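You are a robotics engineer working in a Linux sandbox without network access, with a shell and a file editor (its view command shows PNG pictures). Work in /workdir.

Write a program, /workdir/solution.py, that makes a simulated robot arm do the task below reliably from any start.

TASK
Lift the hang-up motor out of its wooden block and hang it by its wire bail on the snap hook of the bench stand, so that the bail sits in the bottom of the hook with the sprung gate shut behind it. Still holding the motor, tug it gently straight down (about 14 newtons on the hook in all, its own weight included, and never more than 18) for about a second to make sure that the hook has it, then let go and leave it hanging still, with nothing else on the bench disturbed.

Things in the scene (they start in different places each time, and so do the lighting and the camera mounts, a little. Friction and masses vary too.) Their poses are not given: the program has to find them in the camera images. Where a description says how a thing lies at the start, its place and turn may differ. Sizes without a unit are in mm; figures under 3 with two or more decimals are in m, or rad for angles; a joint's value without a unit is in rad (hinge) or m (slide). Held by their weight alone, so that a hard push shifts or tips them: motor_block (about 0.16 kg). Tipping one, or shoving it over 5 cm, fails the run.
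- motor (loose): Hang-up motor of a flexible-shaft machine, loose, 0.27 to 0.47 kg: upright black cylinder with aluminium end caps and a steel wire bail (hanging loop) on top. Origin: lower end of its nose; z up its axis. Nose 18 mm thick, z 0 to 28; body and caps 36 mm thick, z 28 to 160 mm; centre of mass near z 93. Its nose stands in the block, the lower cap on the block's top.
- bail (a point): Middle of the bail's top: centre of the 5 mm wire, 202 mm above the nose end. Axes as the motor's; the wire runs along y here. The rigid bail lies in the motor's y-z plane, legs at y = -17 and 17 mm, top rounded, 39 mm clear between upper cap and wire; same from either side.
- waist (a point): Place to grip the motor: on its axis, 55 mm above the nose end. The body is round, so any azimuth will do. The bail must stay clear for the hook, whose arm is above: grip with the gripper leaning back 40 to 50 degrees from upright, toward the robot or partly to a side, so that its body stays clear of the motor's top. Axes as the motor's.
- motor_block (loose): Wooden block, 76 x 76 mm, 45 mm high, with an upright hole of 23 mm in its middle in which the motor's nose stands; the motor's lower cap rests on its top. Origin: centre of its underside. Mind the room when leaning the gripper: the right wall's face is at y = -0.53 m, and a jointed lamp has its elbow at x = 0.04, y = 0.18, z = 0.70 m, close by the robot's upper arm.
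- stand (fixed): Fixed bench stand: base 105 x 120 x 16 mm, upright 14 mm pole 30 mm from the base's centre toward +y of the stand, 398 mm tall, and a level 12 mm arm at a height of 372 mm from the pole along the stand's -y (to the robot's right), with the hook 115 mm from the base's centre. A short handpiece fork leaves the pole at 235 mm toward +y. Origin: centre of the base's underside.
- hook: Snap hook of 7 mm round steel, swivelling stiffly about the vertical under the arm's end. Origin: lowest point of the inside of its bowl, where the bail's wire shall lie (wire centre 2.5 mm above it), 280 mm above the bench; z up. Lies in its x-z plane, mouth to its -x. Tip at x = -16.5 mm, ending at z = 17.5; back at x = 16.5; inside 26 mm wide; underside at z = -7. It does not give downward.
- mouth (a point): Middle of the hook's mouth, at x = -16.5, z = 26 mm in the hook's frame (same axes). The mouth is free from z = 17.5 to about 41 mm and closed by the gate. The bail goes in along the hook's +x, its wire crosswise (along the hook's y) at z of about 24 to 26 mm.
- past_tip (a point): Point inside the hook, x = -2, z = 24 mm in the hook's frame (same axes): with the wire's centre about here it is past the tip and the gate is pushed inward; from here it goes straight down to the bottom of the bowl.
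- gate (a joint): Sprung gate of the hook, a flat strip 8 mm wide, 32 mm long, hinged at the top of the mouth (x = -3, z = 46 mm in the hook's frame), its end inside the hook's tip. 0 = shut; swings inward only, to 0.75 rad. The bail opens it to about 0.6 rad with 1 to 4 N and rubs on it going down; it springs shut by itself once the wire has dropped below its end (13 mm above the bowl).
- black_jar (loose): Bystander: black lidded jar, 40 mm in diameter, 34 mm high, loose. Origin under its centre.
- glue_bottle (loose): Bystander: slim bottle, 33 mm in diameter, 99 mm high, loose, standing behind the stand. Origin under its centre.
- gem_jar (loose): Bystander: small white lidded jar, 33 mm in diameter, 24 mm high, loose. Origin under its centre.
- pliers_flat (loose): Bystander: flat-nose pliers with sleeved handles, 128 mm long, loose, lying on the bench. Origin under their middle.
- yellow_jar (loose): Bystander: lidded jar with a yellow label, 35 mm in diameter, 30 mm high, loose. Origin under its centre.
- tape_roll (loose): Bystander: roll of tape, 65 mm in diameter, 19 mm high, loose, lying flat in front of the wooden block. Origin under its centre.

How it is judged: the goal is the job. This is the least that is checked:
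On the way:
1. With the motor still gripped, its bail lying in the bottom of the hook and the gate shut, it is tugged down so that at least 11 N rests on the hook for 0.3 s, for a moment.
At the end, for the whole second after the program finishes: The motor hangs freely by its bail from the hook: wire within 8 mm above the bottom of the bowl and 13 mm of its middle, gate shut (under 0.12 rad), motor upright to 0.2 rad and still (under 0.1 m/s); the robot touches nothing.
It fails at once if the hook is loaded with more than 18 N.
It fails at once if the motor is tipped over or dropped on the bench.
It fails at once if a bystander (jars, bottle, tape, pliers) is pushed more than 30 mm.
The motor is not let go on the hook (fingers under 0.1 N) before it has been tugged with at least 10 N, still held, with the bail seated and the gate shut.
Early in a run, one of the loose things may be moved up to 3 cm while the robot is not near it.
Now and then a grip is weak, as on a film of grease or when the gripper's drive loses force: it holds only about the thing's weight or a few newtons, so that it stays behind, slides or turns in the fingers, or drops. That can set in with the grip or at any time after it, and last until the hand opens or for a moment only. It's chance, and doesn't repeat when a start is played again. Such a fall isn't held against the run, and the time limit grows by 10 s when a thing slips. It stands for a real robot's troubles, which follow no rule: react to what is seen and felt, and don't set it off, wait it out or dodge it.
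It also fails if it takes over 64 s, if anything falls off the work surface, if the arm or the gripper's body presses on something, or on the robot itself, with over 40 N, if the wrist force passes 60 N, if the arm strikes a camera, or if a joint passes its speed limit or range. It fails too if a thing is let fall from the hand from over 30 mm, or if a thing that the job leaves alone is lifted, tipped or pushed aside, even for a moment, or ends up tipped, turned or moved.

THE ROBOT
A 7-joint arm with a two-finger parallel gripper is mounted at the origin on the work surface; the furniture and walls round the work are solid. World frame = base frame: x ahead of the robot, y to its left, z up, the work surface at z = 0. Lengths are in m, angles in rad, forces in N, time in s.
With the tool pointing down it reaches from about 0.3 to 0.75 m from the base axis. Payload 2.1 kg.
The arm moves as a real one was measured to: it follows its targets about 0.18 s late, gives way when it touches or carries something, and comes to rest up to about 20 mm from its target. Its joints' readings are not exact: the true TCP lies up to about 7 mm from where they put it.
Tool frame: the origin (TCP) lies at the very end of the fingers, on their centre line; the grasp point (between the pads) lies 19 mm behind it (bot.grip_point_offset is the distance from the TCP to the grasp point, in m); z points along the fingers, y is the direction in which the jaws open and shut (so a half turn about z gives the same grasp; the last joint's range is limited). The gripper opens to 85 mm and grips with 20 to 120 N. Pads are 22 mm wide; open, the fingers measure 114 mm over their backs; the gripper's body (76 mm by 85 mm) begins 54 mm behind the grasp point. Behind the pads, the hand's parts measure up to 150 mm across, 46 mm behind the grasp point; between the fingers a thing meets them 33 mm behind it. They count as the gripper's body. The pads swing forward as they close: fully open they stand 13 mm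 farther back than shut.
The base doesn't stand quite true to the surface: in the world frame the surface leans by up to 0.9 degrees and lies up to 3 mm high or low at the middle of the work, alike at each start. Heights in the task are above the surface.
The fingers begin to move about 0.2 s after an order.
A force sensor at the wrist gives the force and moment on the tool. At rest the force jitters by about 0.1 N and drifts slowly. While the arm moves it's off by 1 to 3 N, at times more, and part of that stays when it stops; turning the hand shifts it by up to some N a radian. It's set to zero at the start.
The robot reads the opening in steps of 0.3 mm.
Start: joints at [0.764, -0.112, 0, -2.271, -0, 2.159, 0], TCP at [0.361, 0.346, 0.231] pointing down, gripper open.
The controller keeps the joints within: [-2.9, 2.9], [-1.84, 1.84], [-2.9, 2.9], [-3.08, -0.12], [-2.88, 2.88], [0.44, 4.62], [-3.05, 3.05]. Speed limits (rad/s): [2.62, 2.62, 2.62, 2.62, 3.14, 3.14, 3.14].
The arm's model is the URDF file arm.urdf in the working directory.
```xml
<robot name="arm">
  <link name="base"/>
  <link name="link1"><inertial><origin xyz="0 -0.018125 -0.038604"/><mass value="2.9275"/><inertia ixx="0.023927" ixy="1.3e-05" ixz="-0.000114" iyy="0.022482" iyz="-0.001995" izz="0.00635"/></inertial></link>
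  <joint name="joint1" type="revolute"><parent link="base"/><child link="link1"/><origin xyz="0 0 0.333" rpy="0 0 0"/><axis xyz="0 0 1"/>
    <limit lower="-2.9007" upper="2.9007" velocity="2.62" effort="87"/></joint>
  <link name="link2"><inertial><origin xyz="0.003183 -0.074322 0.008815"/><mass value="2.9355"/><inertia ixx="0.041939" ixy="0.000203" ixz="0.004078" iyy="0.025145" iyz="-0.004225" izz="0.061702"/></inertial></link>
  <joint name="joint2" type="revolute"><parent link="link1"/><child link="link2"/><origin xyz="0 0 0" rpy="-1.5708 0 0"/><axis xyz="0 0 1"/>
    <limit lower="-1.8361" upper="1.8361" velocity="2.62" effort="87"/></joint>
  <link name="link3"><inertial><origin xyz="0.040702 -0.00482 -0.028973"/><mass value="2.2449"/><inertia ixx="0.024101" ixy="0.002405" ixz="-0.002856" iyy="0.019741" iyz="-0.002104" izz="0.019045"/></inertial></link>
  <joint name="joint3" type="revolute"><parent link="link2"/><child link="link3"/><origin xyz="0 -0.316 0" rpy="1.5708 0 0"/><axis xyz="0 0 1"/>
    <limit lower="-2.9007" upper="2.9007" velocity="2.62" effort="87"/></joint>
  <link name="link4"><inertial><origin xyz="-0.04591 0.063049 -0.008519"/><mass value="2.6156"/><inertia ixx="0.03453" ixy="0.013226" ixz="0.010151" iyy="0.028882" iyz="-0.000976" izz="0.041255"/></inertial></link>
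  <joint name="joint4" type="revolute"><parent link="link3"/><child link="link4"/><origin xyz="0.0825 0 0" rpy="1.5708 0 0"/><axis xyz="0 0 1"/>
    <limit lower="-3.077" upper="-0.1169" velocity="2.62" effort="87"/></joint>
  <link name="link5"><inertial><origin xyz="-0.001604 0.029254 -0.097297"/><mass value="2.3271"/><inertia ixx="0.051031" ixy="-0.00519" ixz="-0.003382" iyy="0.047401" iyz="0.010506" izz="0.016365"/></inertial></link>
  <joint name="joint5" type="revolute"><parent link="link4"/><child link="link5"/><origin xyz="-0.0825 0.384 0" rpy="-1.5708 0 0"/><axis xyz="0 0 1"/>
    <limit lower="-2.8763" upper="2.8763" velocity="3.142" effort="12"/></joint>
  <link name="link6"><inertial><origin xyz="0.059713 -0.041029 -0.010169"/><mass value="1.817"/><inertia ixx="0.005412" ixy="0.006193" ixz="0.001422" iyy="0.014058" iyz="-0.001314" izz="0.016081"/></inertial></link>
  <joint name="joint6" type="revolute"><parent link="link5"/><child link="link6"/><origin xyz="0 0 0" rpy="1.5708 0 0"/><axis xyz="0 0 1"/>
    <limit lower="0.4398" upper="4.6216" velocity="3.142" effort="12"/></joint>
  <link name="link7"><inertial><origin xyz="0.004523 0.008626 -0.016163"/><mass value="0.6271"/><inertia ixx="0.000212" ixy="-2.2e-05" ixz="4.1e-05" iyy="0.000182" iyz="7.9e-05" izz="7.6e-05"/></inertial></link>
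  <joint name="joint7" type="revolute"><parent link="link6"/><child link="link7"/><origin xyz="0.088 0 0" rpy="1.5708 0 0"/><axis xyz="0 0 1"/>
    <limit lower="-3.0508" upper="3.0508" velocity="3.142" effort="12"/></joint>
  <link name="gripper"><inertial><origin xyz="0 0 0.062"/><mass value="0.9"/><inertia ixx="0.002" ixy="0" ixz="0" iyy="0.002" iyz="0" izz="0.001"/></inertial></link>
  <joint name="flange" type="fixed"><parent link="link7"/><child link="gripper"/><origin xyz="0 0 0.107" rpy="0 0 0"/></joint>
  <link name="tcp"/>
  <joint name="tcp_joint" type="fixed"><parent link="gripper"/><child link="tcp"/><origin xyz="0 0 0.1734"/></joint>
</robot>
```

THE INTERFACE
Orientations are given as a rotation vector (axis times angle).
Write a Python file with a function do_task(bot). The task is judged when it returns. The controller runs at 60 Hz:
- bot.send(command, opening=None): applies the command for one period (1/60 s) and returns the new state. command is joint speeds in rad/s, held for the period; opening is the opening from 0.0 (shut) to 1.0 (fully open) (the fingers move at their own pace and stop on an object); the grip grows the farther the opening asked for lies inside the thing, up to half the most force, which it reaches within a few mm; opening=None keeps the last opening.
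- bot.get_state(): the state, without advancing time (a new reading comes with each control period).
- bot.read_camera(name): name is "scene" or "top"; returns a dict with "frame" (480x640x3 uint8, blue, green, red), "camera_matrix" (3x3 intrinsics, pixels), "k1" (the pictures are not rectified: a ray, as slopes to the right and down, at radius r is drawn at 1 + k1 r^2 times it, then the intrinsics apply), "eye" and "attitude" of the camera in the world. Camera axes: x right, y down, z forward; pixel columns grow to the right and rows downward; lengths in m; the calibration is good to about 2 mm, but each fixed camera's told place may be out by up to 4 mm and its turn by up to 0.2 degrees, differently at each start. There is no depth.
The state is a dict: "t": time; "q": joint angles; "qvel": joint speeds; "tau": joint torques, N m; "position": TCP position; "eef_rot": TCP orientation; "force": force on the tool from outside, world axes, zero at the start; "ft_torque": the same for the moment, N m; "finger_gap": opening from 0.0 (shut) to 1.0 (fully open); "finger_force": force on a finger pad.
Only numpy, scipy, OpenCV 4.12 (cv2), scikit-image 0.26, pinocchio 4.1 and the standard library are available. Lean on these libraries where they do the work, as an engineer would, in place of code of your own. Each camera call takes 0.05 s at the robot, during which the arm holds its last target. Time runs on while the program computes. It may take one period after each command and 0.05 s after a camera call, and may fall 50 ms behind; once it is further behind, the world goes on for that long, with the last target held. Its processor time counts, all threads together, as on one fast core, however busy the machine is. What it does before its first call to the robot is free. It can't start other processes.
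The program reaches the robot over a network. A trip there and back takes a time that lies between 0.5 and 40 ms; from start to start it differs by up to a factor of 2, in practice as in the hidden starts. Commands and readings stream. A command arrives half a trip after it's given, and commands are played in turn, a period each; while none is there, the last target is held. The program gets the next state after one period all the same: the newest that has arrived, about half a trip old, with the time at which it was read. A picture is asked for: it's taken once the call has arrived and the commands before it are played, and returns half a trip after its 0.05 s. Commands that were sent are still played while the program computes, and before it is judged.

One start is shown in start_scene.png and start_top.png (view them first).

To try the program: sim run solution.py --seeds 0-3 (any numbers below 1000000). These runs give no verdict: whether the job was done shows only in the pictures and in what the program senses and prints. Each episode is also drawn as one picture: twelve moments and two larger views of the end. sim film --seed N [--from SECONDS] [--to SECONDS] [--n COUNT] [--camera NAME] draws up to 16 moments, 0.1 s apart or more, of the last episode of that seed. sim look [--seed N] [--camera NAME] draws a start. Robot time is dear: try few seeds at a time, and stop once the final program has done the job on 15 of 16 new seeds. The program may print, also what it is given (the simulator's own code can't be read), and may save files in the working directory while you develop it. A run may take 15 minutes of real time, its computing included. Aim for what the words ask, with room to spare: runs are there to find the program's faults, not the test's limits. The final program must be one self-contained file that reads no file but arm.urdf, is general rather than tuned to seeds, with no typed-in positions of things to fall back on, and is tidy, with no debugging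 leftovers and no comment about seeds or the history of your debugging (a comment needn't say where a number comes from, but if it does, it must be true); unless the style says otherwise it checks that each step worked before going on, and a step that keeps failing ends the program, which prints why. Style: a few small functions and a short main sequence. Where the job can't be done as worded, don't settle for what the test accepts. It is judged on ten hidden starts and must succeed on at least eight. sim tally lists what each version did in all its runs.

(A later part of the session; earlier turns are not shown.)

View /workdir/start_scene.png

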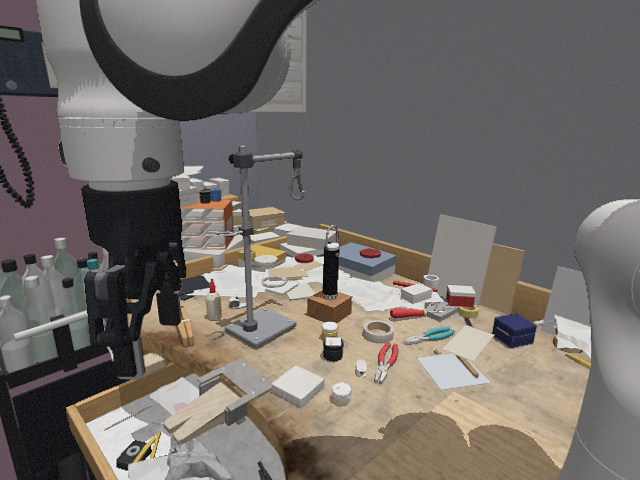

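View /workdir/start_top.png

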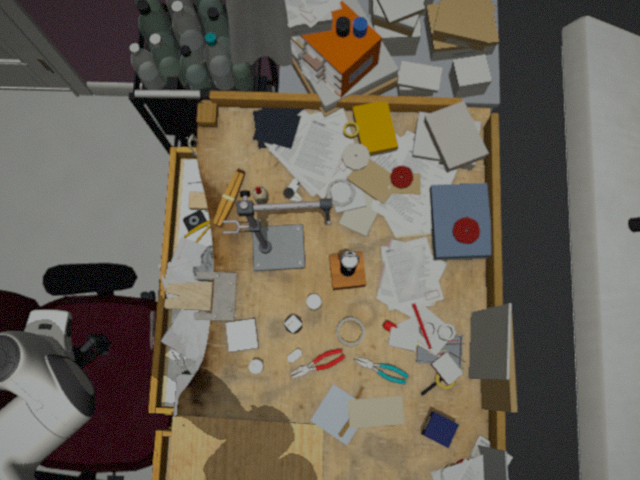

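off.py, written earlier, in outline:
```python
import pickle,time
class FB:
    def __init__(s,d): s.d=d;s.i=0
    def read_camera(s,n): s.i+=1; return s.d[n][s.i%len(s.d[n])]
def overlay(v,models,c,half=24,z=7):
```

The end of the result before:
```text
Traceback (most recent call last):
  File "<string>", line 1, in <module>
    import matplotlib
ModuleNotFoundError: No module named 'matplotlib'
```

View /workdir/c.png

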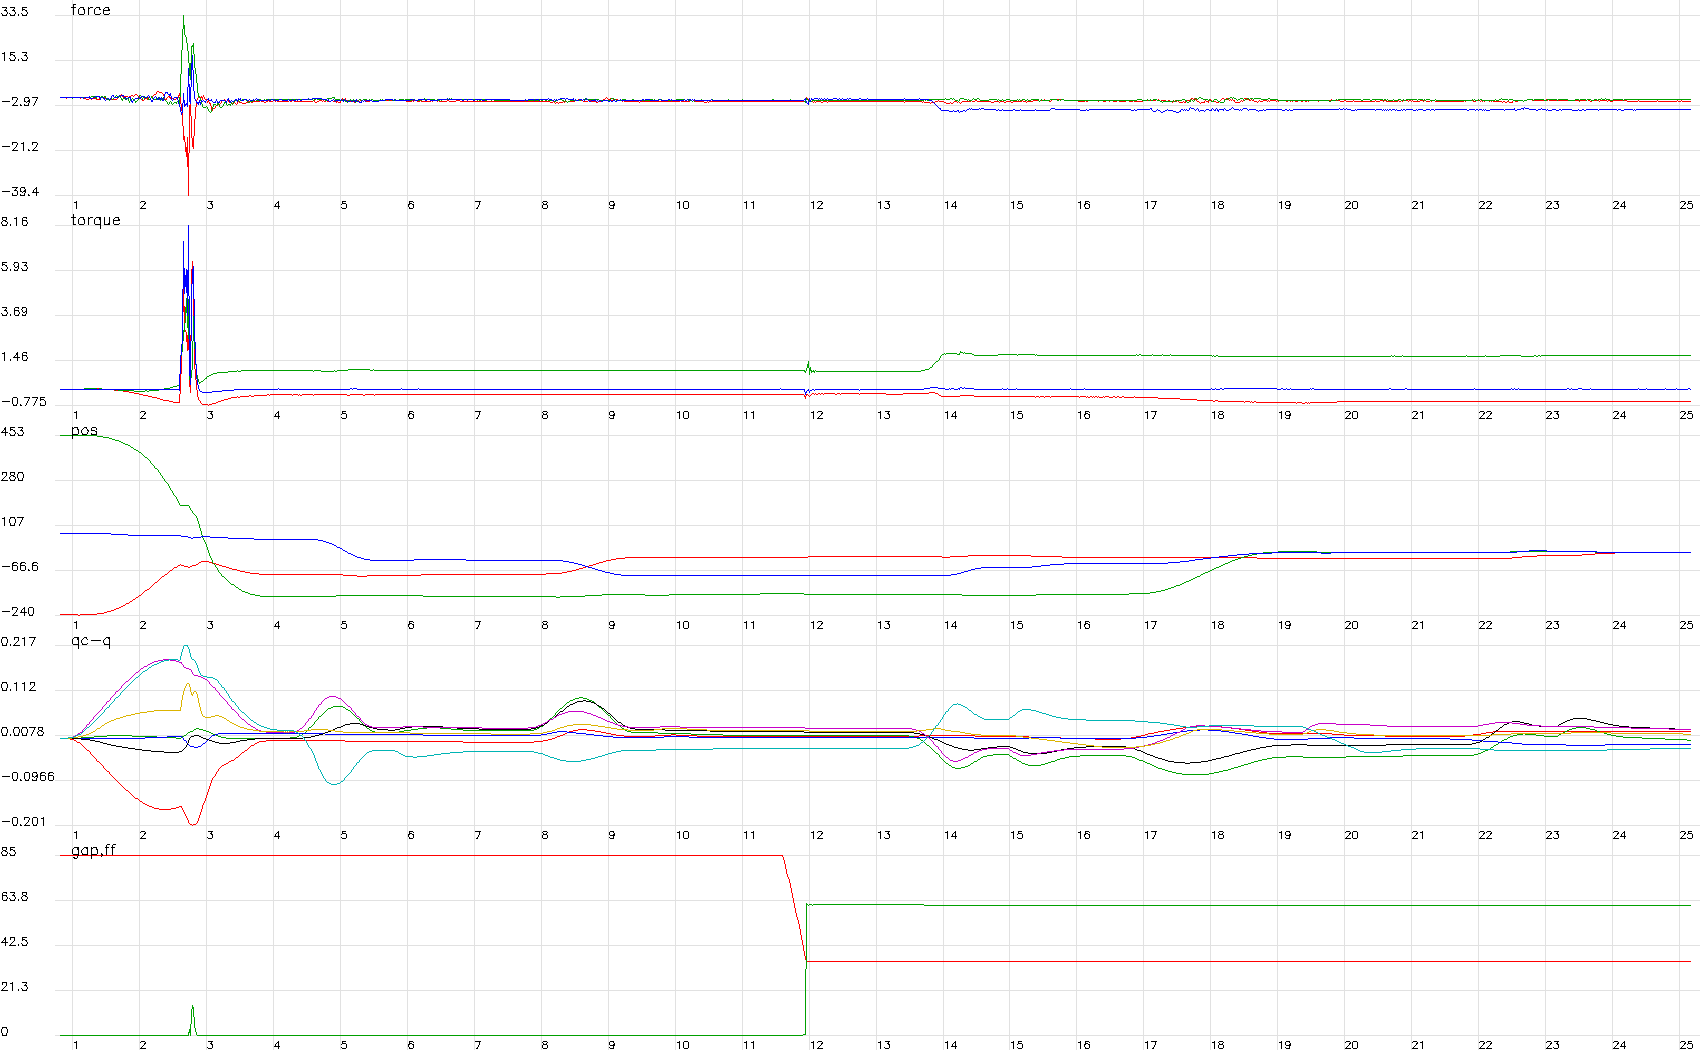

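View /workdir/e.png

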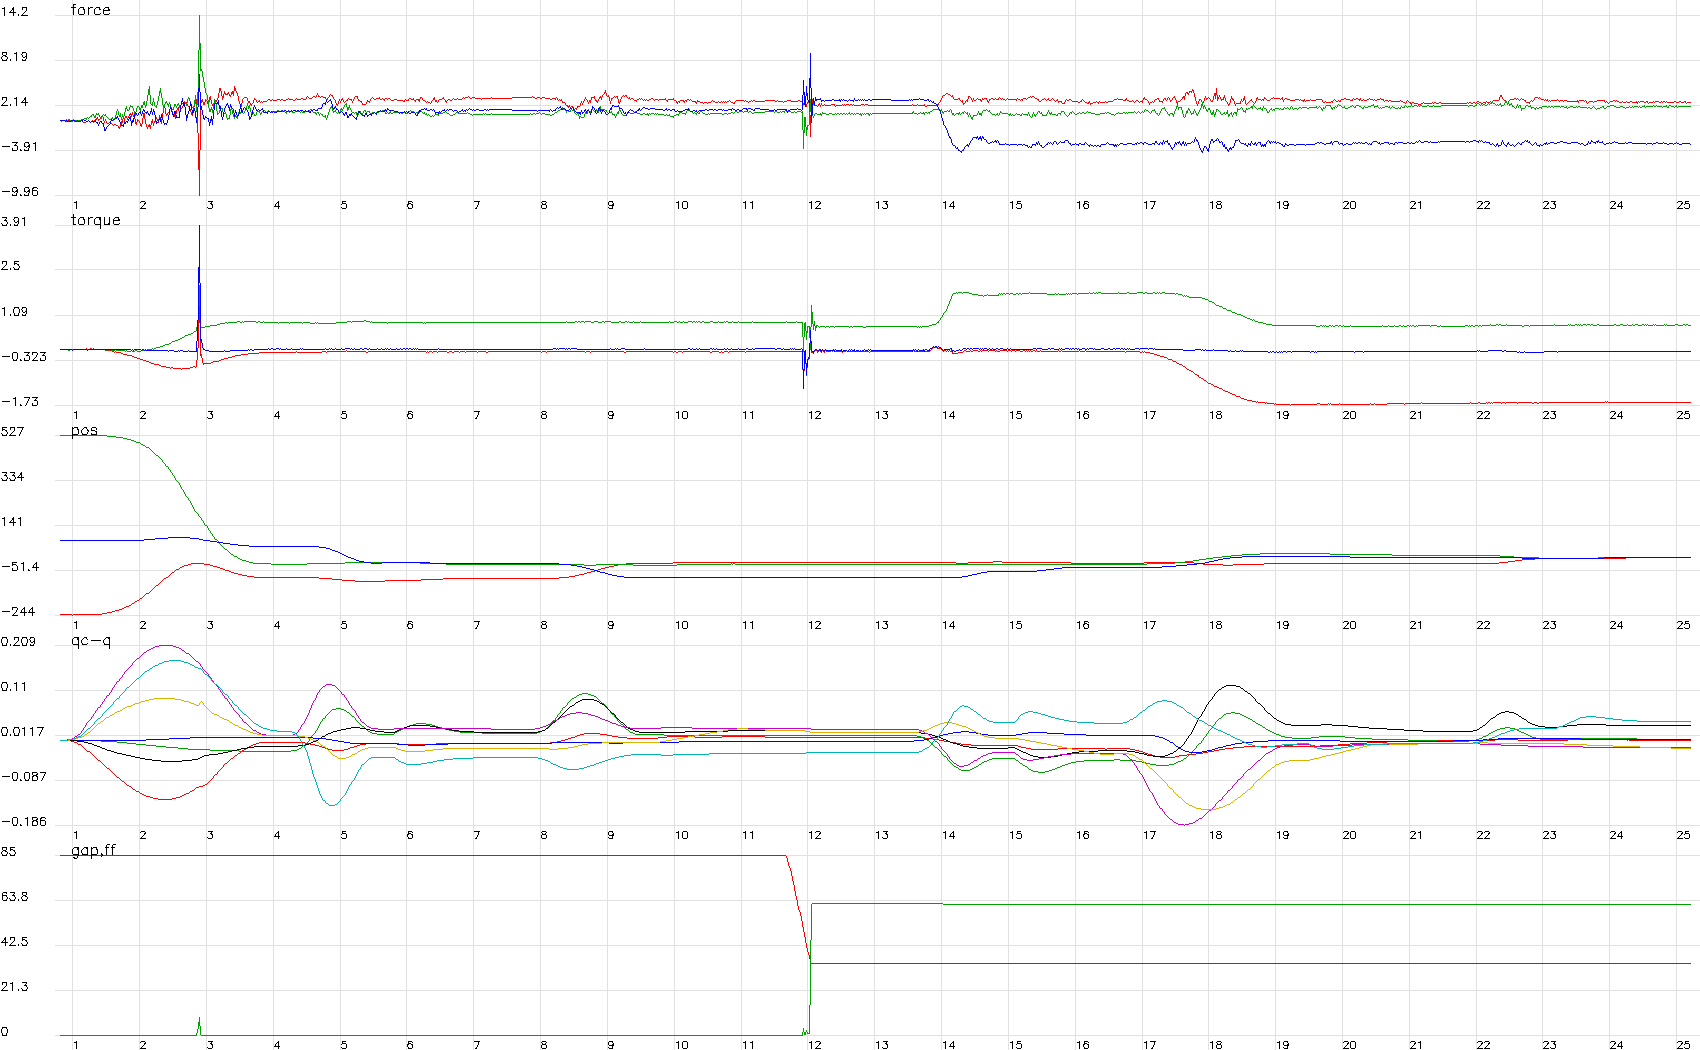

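```bash
cd /workdir; cat > idn.py <<'E'
import pickle,numpy as np,cv2,pinocchio as pin
from scipy.ndimage import gaussian_filter1d as gf
np.set_printoptions(precision=4,suppress=True,linewidth=160)
m=pin.buildModelFromUrdf('arm.urdf');d=m.createData();f=m.getFrameId('tcp')
ims=[]
for r in (0,1):
    L=pickle.load(open(f'd/r{r}.pkl','rb'));S=L['s'];g=lambda k:np.array([s[0][k] for s in S]);t=g('t')
    q=g('q');v=gf(g('qvel'),1.5,axis=0);e=np.cumsum([s[1] for s in S],0)/60+q[0]-q
    ld=np.array([pin.computeFrameJacobian(m,d,qq,f,pin.LOCAL_WORLD_ALIGNED)[2] for qq in q])*(t>14.2)[:,None]*(4 if r==0 else 4.6)
    row=[]
    print(np.percentile(np.diff(t),[1,50,99]))
    for j in range(7):
        k=(abs(v[:,j])>.006)&((t<2.5)|(t>3.3));a=gf(np.gradient(v[:,j])*60,2)
        A=np.c_[v[:,j],np.sign(v[:,j]),a,ld[:,j],t*0+1];c=np.linalg.lstsq(A[k],e[k,j],rcond=None)[0];print(r,j,c,(A[k]@c-e[k,j]).std().round(4))
        im=np.full((400,270,3),255,np.uint8);cv2.line(im,(135,0),(135,400),(200,)*3);cv2.line(im,(0,200),(270,200),(200,)*3)
        cv2.polylines(im,[np.c_[135+np.arcsinh(v[:,j]/.01)*25,200-(e[:,j]-c[0]*v[:,j]-c[2]*a-c[3]*ld[:,j])*4000][t>3.3].astype(np.int32)],False,(255,0,0));row.append(im)
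    ims.append(np.hstack(row))
cv2.imwrite('c.png',np.vstack(ims))
E
python idn.py
cat > held.py <<'E'
from off import *
import sys
A=[]
for r in sys.argv[1:]:
    L=pickle.load(open(f'd/r{r}.pkl','rb'))
    for t,n,name,a in L['ev']:
        if name!='held': continue
        c=L['cam'][n-4:n];b=FB({k:[x[1] for x in c if x[0]==k] for k in('scene','top')});V=[View(b,'scene',a[2]),View(b,'top',a[3])]
        f=search_near(V,motor_model,pin.SE3(a[0]),12,2); f=fit_motor(V,motor_model,f,1.5,.03); f=fit_yaw(V,bail_model,f,.5)
        A+=[overlay(v,[(motor_model,f)],f.act(.15*Z),45,5) for v in V]
sheet(A,4,'a.png')
E
python held.py 0 1
```

View /workdir/c.png

View /workdir/a.png

```text
[0.0166 0.0167 0.0167]
0 0 [ 0.1771  0.0077  0.0169  0.     -0.0012] 0.0027
0 1 [ 0.2426  0.0223  0.0267  0.0017 -0.0147] 0.0075
0 2 [ 0.1954  0.0079  0.0198 -0.038  -0.0047] 0.0018
0 3 [ 0.234   0.0186  0.0305 -0.0023  0.0064] 0.0052
0 4 [ 0.1688  0.0218  0.0142 -0.05    0.0024] 0.0043
0 5 [0.1721 0.0086 0.0156 0.0257 0.0086] 0.0024
0 6 [ 0.2011  0.0279  0.0145 -0.      0.0029] 0.0072
[0.0166 0.0167 0.0167]
1 0 [ 0.1588  0.0075  0.0194  0.     -0.0036] 0.0034
1 1 [ 0.209   0.0241  0.0277  0.0041 -0.0064] 0.0052
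1 2 [ 0.1448  0.009   0.0146 -0.018   0.0025] 0.0022
1 3 [0.228  0.0189 0.0197 0.0003 0.0045] 0.0082
1 4 [ 0.1661  0.0249  0.0119  0.027  -0.003 ] 0.0038
1 5 [0.1898 0.013  0.0044 0.045  0.0004] 0.0073
1 6 [0.1926 0.0288 0.0129 0.     0.0036] 0.0103
```

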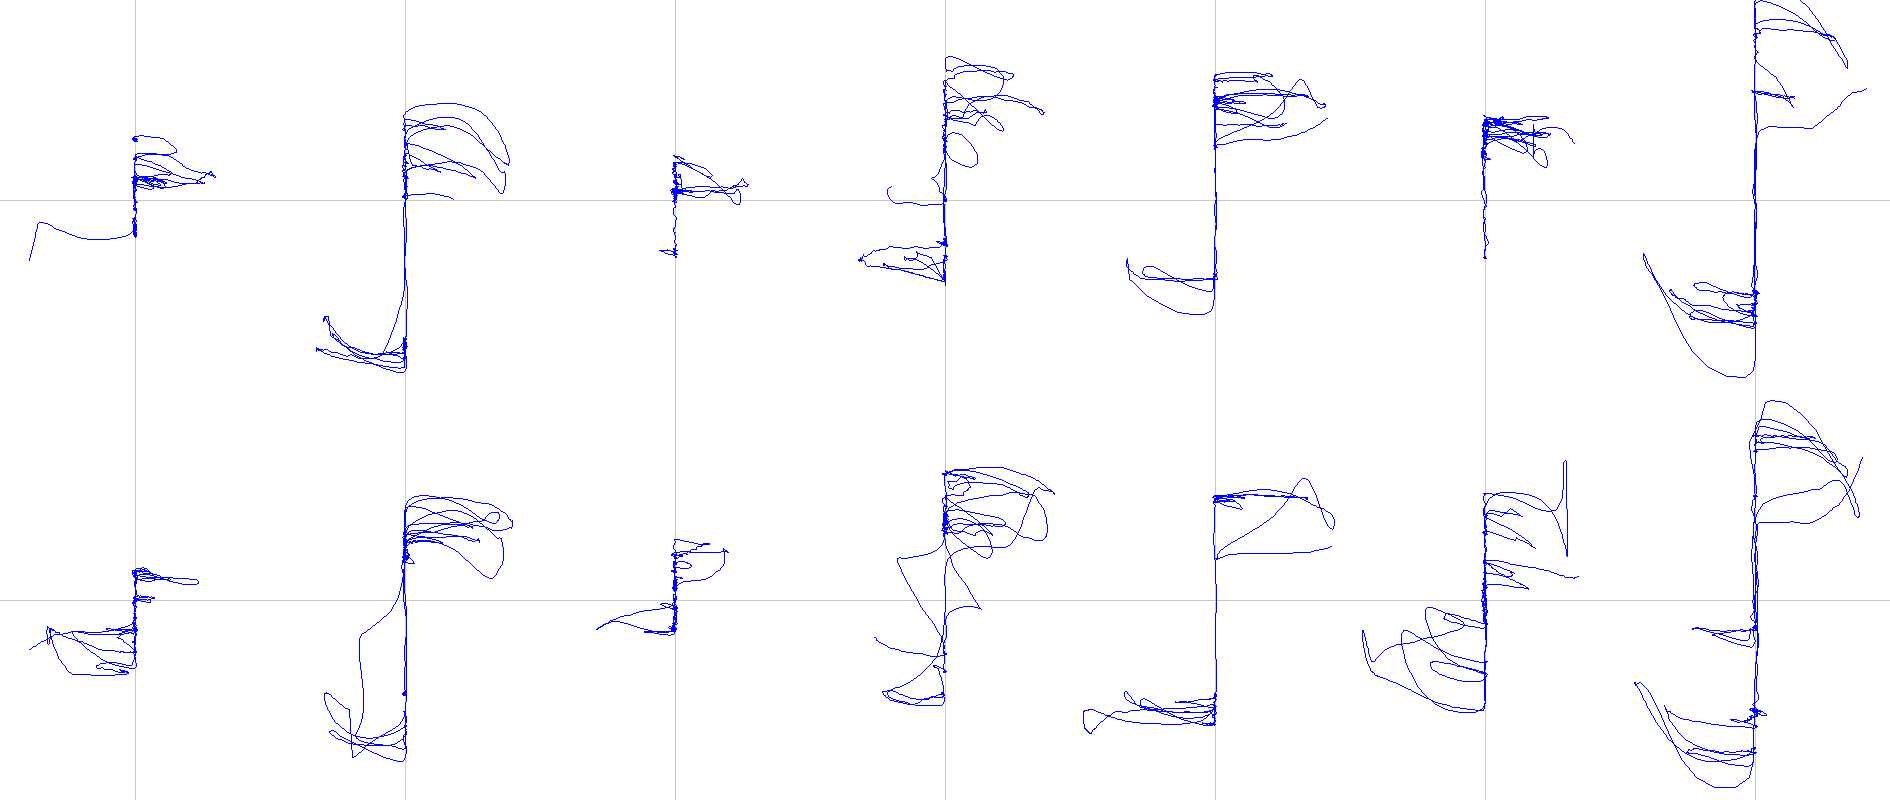

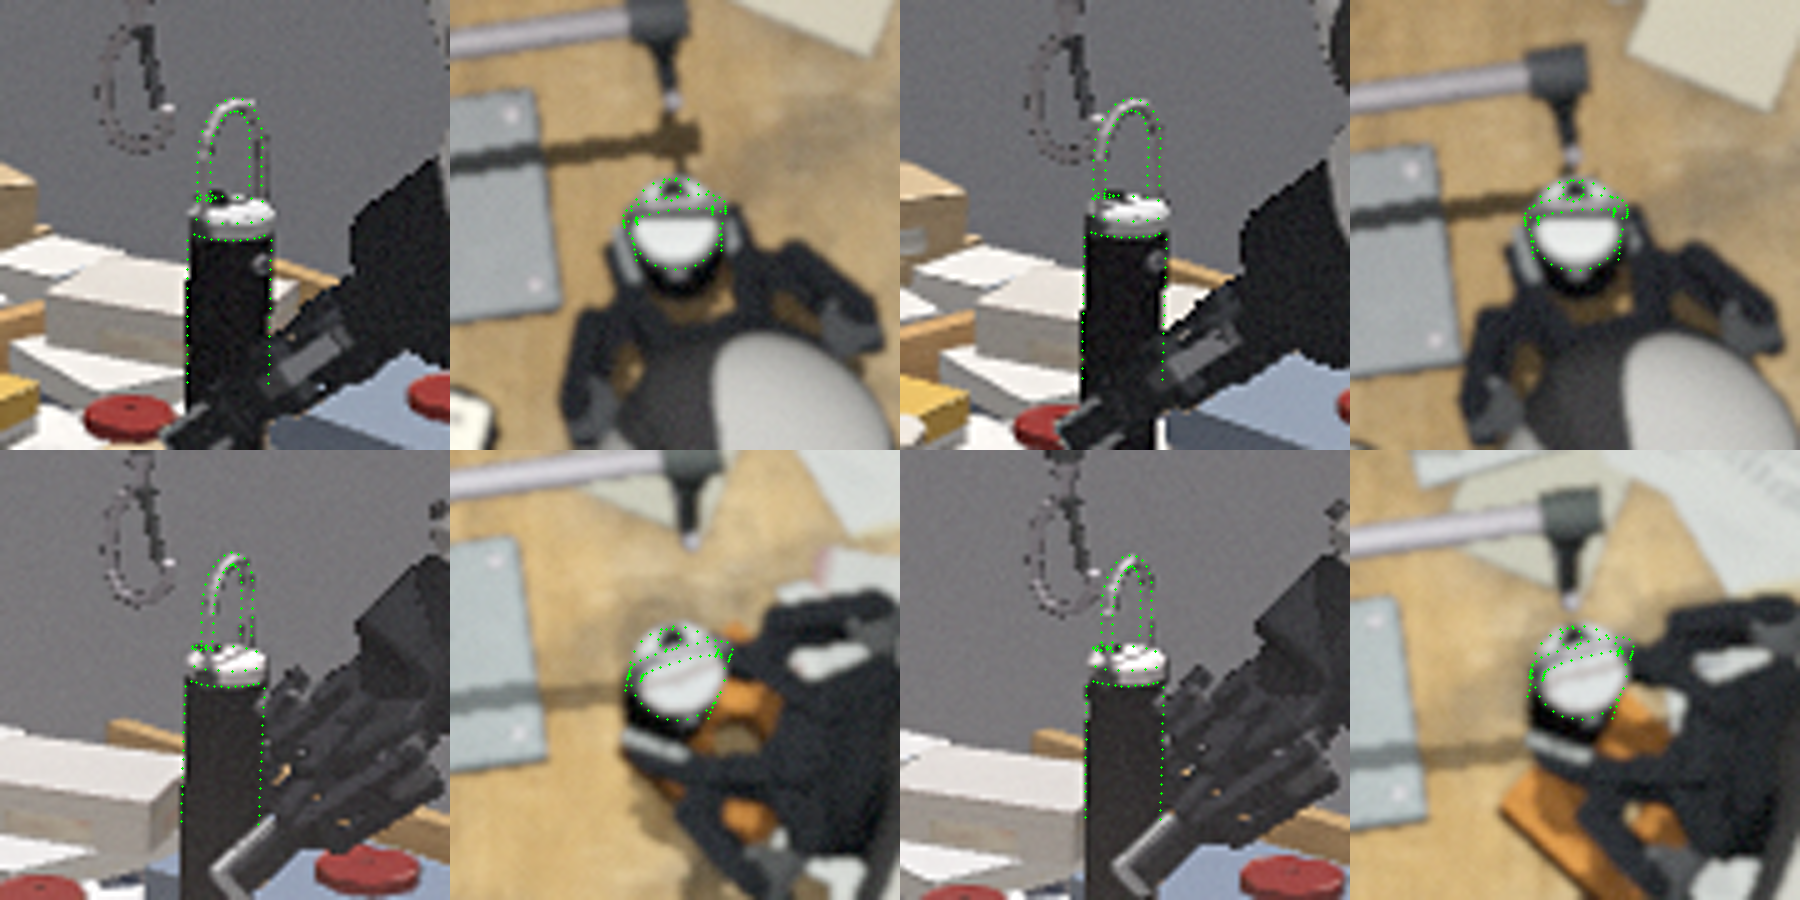

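```bash
cd /workdir; cat > idn2.py <<'E'
import pickle,numpy as np,cv2,pinocchio as pin
from scipy.ndimage import gaussian_filter1d as gf
from scipy.optimize import least_squares
np.set_printoptions(precision=3,suppress=True,linewidth=160)
m=pin.buildModelFromUrdf('arm.urdf');d=m.createData();f=m.getFrameId('tcp')
for r in (0,1):
    L=pickle.load(open(f'd/r{r}.pkl','rb'));S=L['s'];g=lambda k:np.array([s[0][k] for s in S]);t=g('t')
    q=g('q');v=gf(g('qvel'),1,axis=0);qc=np.cumsum([s[1] for s in S],0)/60+q[0]
    a=gf(np.gradient(v,axis=0)*60,1.5,axis=0)
    G=np.array([pin.computeGeneralizedGravity(m,d,x).copy() for x in q]);tau=g('tau')-G
    print('tau-g',tau[[0,300,400,600,700,900,1200,-1]])
    Ma=np.array([pin.rnea(m,d,x,y,z).copy() for x,y,z in zip(q,v,a)])-G
    Jt=np.array([pin.computeFrameJacobian(m,d,qq,f,pin.LOCAL_WORLD_ALIGNED).copy() for qq in q])
    J=np.array([pin.computeFrameJacobian(m,d,qq,m.getFrameId('gripper'),pin.LOCAL_WORLD_ALIGNED).copy() for qq in q])
    ld=Jt[:,2]*(t>14.1)[:,None]*(3.9 if r==0 else 4.6)
    JJ=np.einsum('tki,tkj->tij',J[:,:3],J[:,:3]);JR=np.einsum('tki,tkj->tij',J[:,3:],J[:,3:])
    k=(abs(v)>.01)&((t<2.5)|(t>3.3))[:,None]&((t<13.7)|(t>14.3))[:,None]
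    for lag in (0,1,2,3,4,5):
        e=np.roll(qc,lag,0)-q;e[:lag]=0
        def res(x):
            ee=e+x[25:32]
            T=x[:7]*ee+np.einsum('tij,tj->ti',x[7]*JJ+x[8]*JR,ee)-x[9:16]*v-np.einsum('tij,tj->ti',x[16]*JJ+x[17]*JR,v)-x[18:25]*np.sign(v)-Ma-ld
            return np.r_[T[k],(x[:7]-x0[:7])*.1,(x[7]-x0[7])*.02]
        x0=np.r_[40,30,50,25,35,25,10,400,15,4,6,5,5,3,2,1,37,2,np.ones(7)*.5,np.zeros(7)]
        s=least_squares(res,x0);print(r,lag,s.fun.std().round(3),s.x[:9].round(),s.x[9:18].round(1),s.x[18:25].round(2),s.x[25:])
E
python idn2.py
```

```text
tau-g [[-0.126 -0.531 -0.15   0.244  0.002  0.076 -0.003]
 [-0.583 -0.368  0.138  1.786  0.806  0.457 -0.469]
 [-1.085 -0.041 -0.453  1.86   0.801  0.487 -0.519]
 [ 0.262 -1.028  0.171  1.712  0.8    0.483 -0.446]
 [ 0.299 -1.248  0.162  1.671  0.631  0.399 -0.398]
 [ 0.658 -5.139  0.56   1.58  -0.645 -0.922  0.47 ]
 [ 0.436 -3.702 -0.442  4.031  0.824  0.012 -0.507]
 [ 0.17  -2.823 -1.108  3.477  0.491  0.197 -0.491]]
0 0 0.182 [ -4.  10.  48.   5.  13.  34.   1. 327.   1.] [ 2.8  2.8 18.2  3.   2.3  7.3  0.5 47.   0.1] [ 0.38  0.63 11.83  0.43  0.27  0.54  0.04] [-0.288 -0.     0.269 -0.001  0.005 -0.006 -0.026]
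0 1 0.164 [ -4.  12.  49.   7.  14.  33.   1. 349.   2.] [ 2.4  3.3 16.   3.4  2.4  6.6  0.4 47.4  0.4] [0.36 0.73 8.25 0.5  0.3  0.48 0.07] [-0.189  0.002  0.178 -0.001  0.003 -0.003 -0.023]
0 2 0.137 [ 20.  18.  49.  10.  19.  28.   4. 361.   7.] [ 6.   4.5 14.   4.   2.7  5.1  0.6 42.7  1.2] [0.5  0.84 1.09 0.59 0.44 0.39 0.2 ] [-0.009  0.003  0.011 -0.     0.003  0.001 -0.005]
0 3 0.103 [ 28.  21.  50.  12.  24.  28.   6. 378.  10.] [ 6.1  5.1 11.7  4.   3.   4.   0.8 40.7  1.6] [0.57 0.91 0.69 0.68 0.57 0.48 0.31] [-0.002  0.004  0.004 -0.     0.002  0.002 -0.004]
0 4 0.068 [ 35.  24.  50.  15.  30.  27.   8. 389.  12.] [ 5.6  5.5  9.1  4.   3.1  2.9  0.9 38.1  1.8] [0.64 0.99 0.59 0.77 0.7  0.5  0.4 ] [-0.001  0.005  0.002  0.     0.002  0.001 -0.004]
0 5 0.044 [ 40.  27.  50.  18.  33.  27.   8. 397.  14.] [ 4.6  5.7  6.5  4.   3.   2.   0.8 35.4  1.8] [0.7  1.07 0.68 0.86 0.79 0.46 0.44] [-0.001  0.006  0.002  0.     0.002 -0.001 -0.004]
tau-g [[-0.133 -0.545 -0.13   0.257 -0.     0.063 -0.017]
 [-0.99  -0.211 -1.082  1.712  0.775 -0.568 -0.491]
 [-1.092 -0.084 -1.159  1.733  0.778 -0.673 -0.533]
 [ 0.289 -0.519 -0.175  1.678  0.791  0.45  -0.477]
 [ 0.335 -0.623  0.06   1.411  0.609  0.373 -0.45 ]
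 [-1.5   -5.279 -0.084  1.906 -1.092 -1.162  0.527]
 [ 0.345 -2.74   0.541  3.8   -0.119  0.202 -0.162]
 [ 0.136 -3.2    0.338  3.708 -0.156 -0.224  0.518]]
1 0 0.163 [ 17.  14.  46.  -1.   9.  21.  -2. 290.   2.] [ 4.7  2.7  7.2  0.7  1.5  3.7 -0.4 43.   0.4] [ 0.37  0.4   0.59  0.45  0.26  0.34 -0.01] [-0.003 -0.007  0.002 -0.006  0.027 -0.004 -0.12 ]
1 1 0.146 [ 21.  16.  47.   1.  10.  23.  -2. 316.   3.] [ 4.8  3.3  6.8  1.2  1.6  3.6 -0.4 43.2  0.5] [ 0.44  0.53  0.62  0.49  0.3   0.38 -0.02] [-0.002 -0.003  0.002 -0.004  0.02  -0.002 -0.075]
1 2 0.126 [ 25.  17.  48.   6.  14.  25.   3. 354.   6.] [ 4.6  3.4  6.1  2.5  1.8  3.5  0.4 43.8  1. ] [0.53 0.71 0.66 0.57 0.38 0.44 0.18] [-0.001 -0.001  0.003 -0.003  0.007  0.001 -0.007]
1 3 0.101 [ 30.  21.  49.  10.  20.  24.   5. 377.   9.] [ 4.7  4.2  6.1  3.3  2.3  2.9  0.6 41.2  1.4] [0.61 0.87 0.67 0.66 0.52 0.47 0.29] [-0.001  0.002  0.003 -0.002  0.004  0.002 -0.004]
1 4 0.077 [ 36.  25.  49.  14.  27.  23.   7. 400.  12.] [ 4.7  5.1  6.2  4.   2.6  2.2  0.8 37.7  1.7] [0.69 1.03 0.68 0.74 0.66 0.5  0.38] [-0.     0.004  0.003 -0.001  0.002  0.002 -0.003]
1 5 0.067 [ 40.  29.  50.  17.  33.  22.   8. 420.  15.] [ 4.3  5.8  6.1  4.2  2.6  1.7  0.7 33.6  1.8] [0.76 1.18 0.68 0.81 0.77 0.51 0.43] [-0.     0.006  0.003  0.     0.002  0.002 -0.003]
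```

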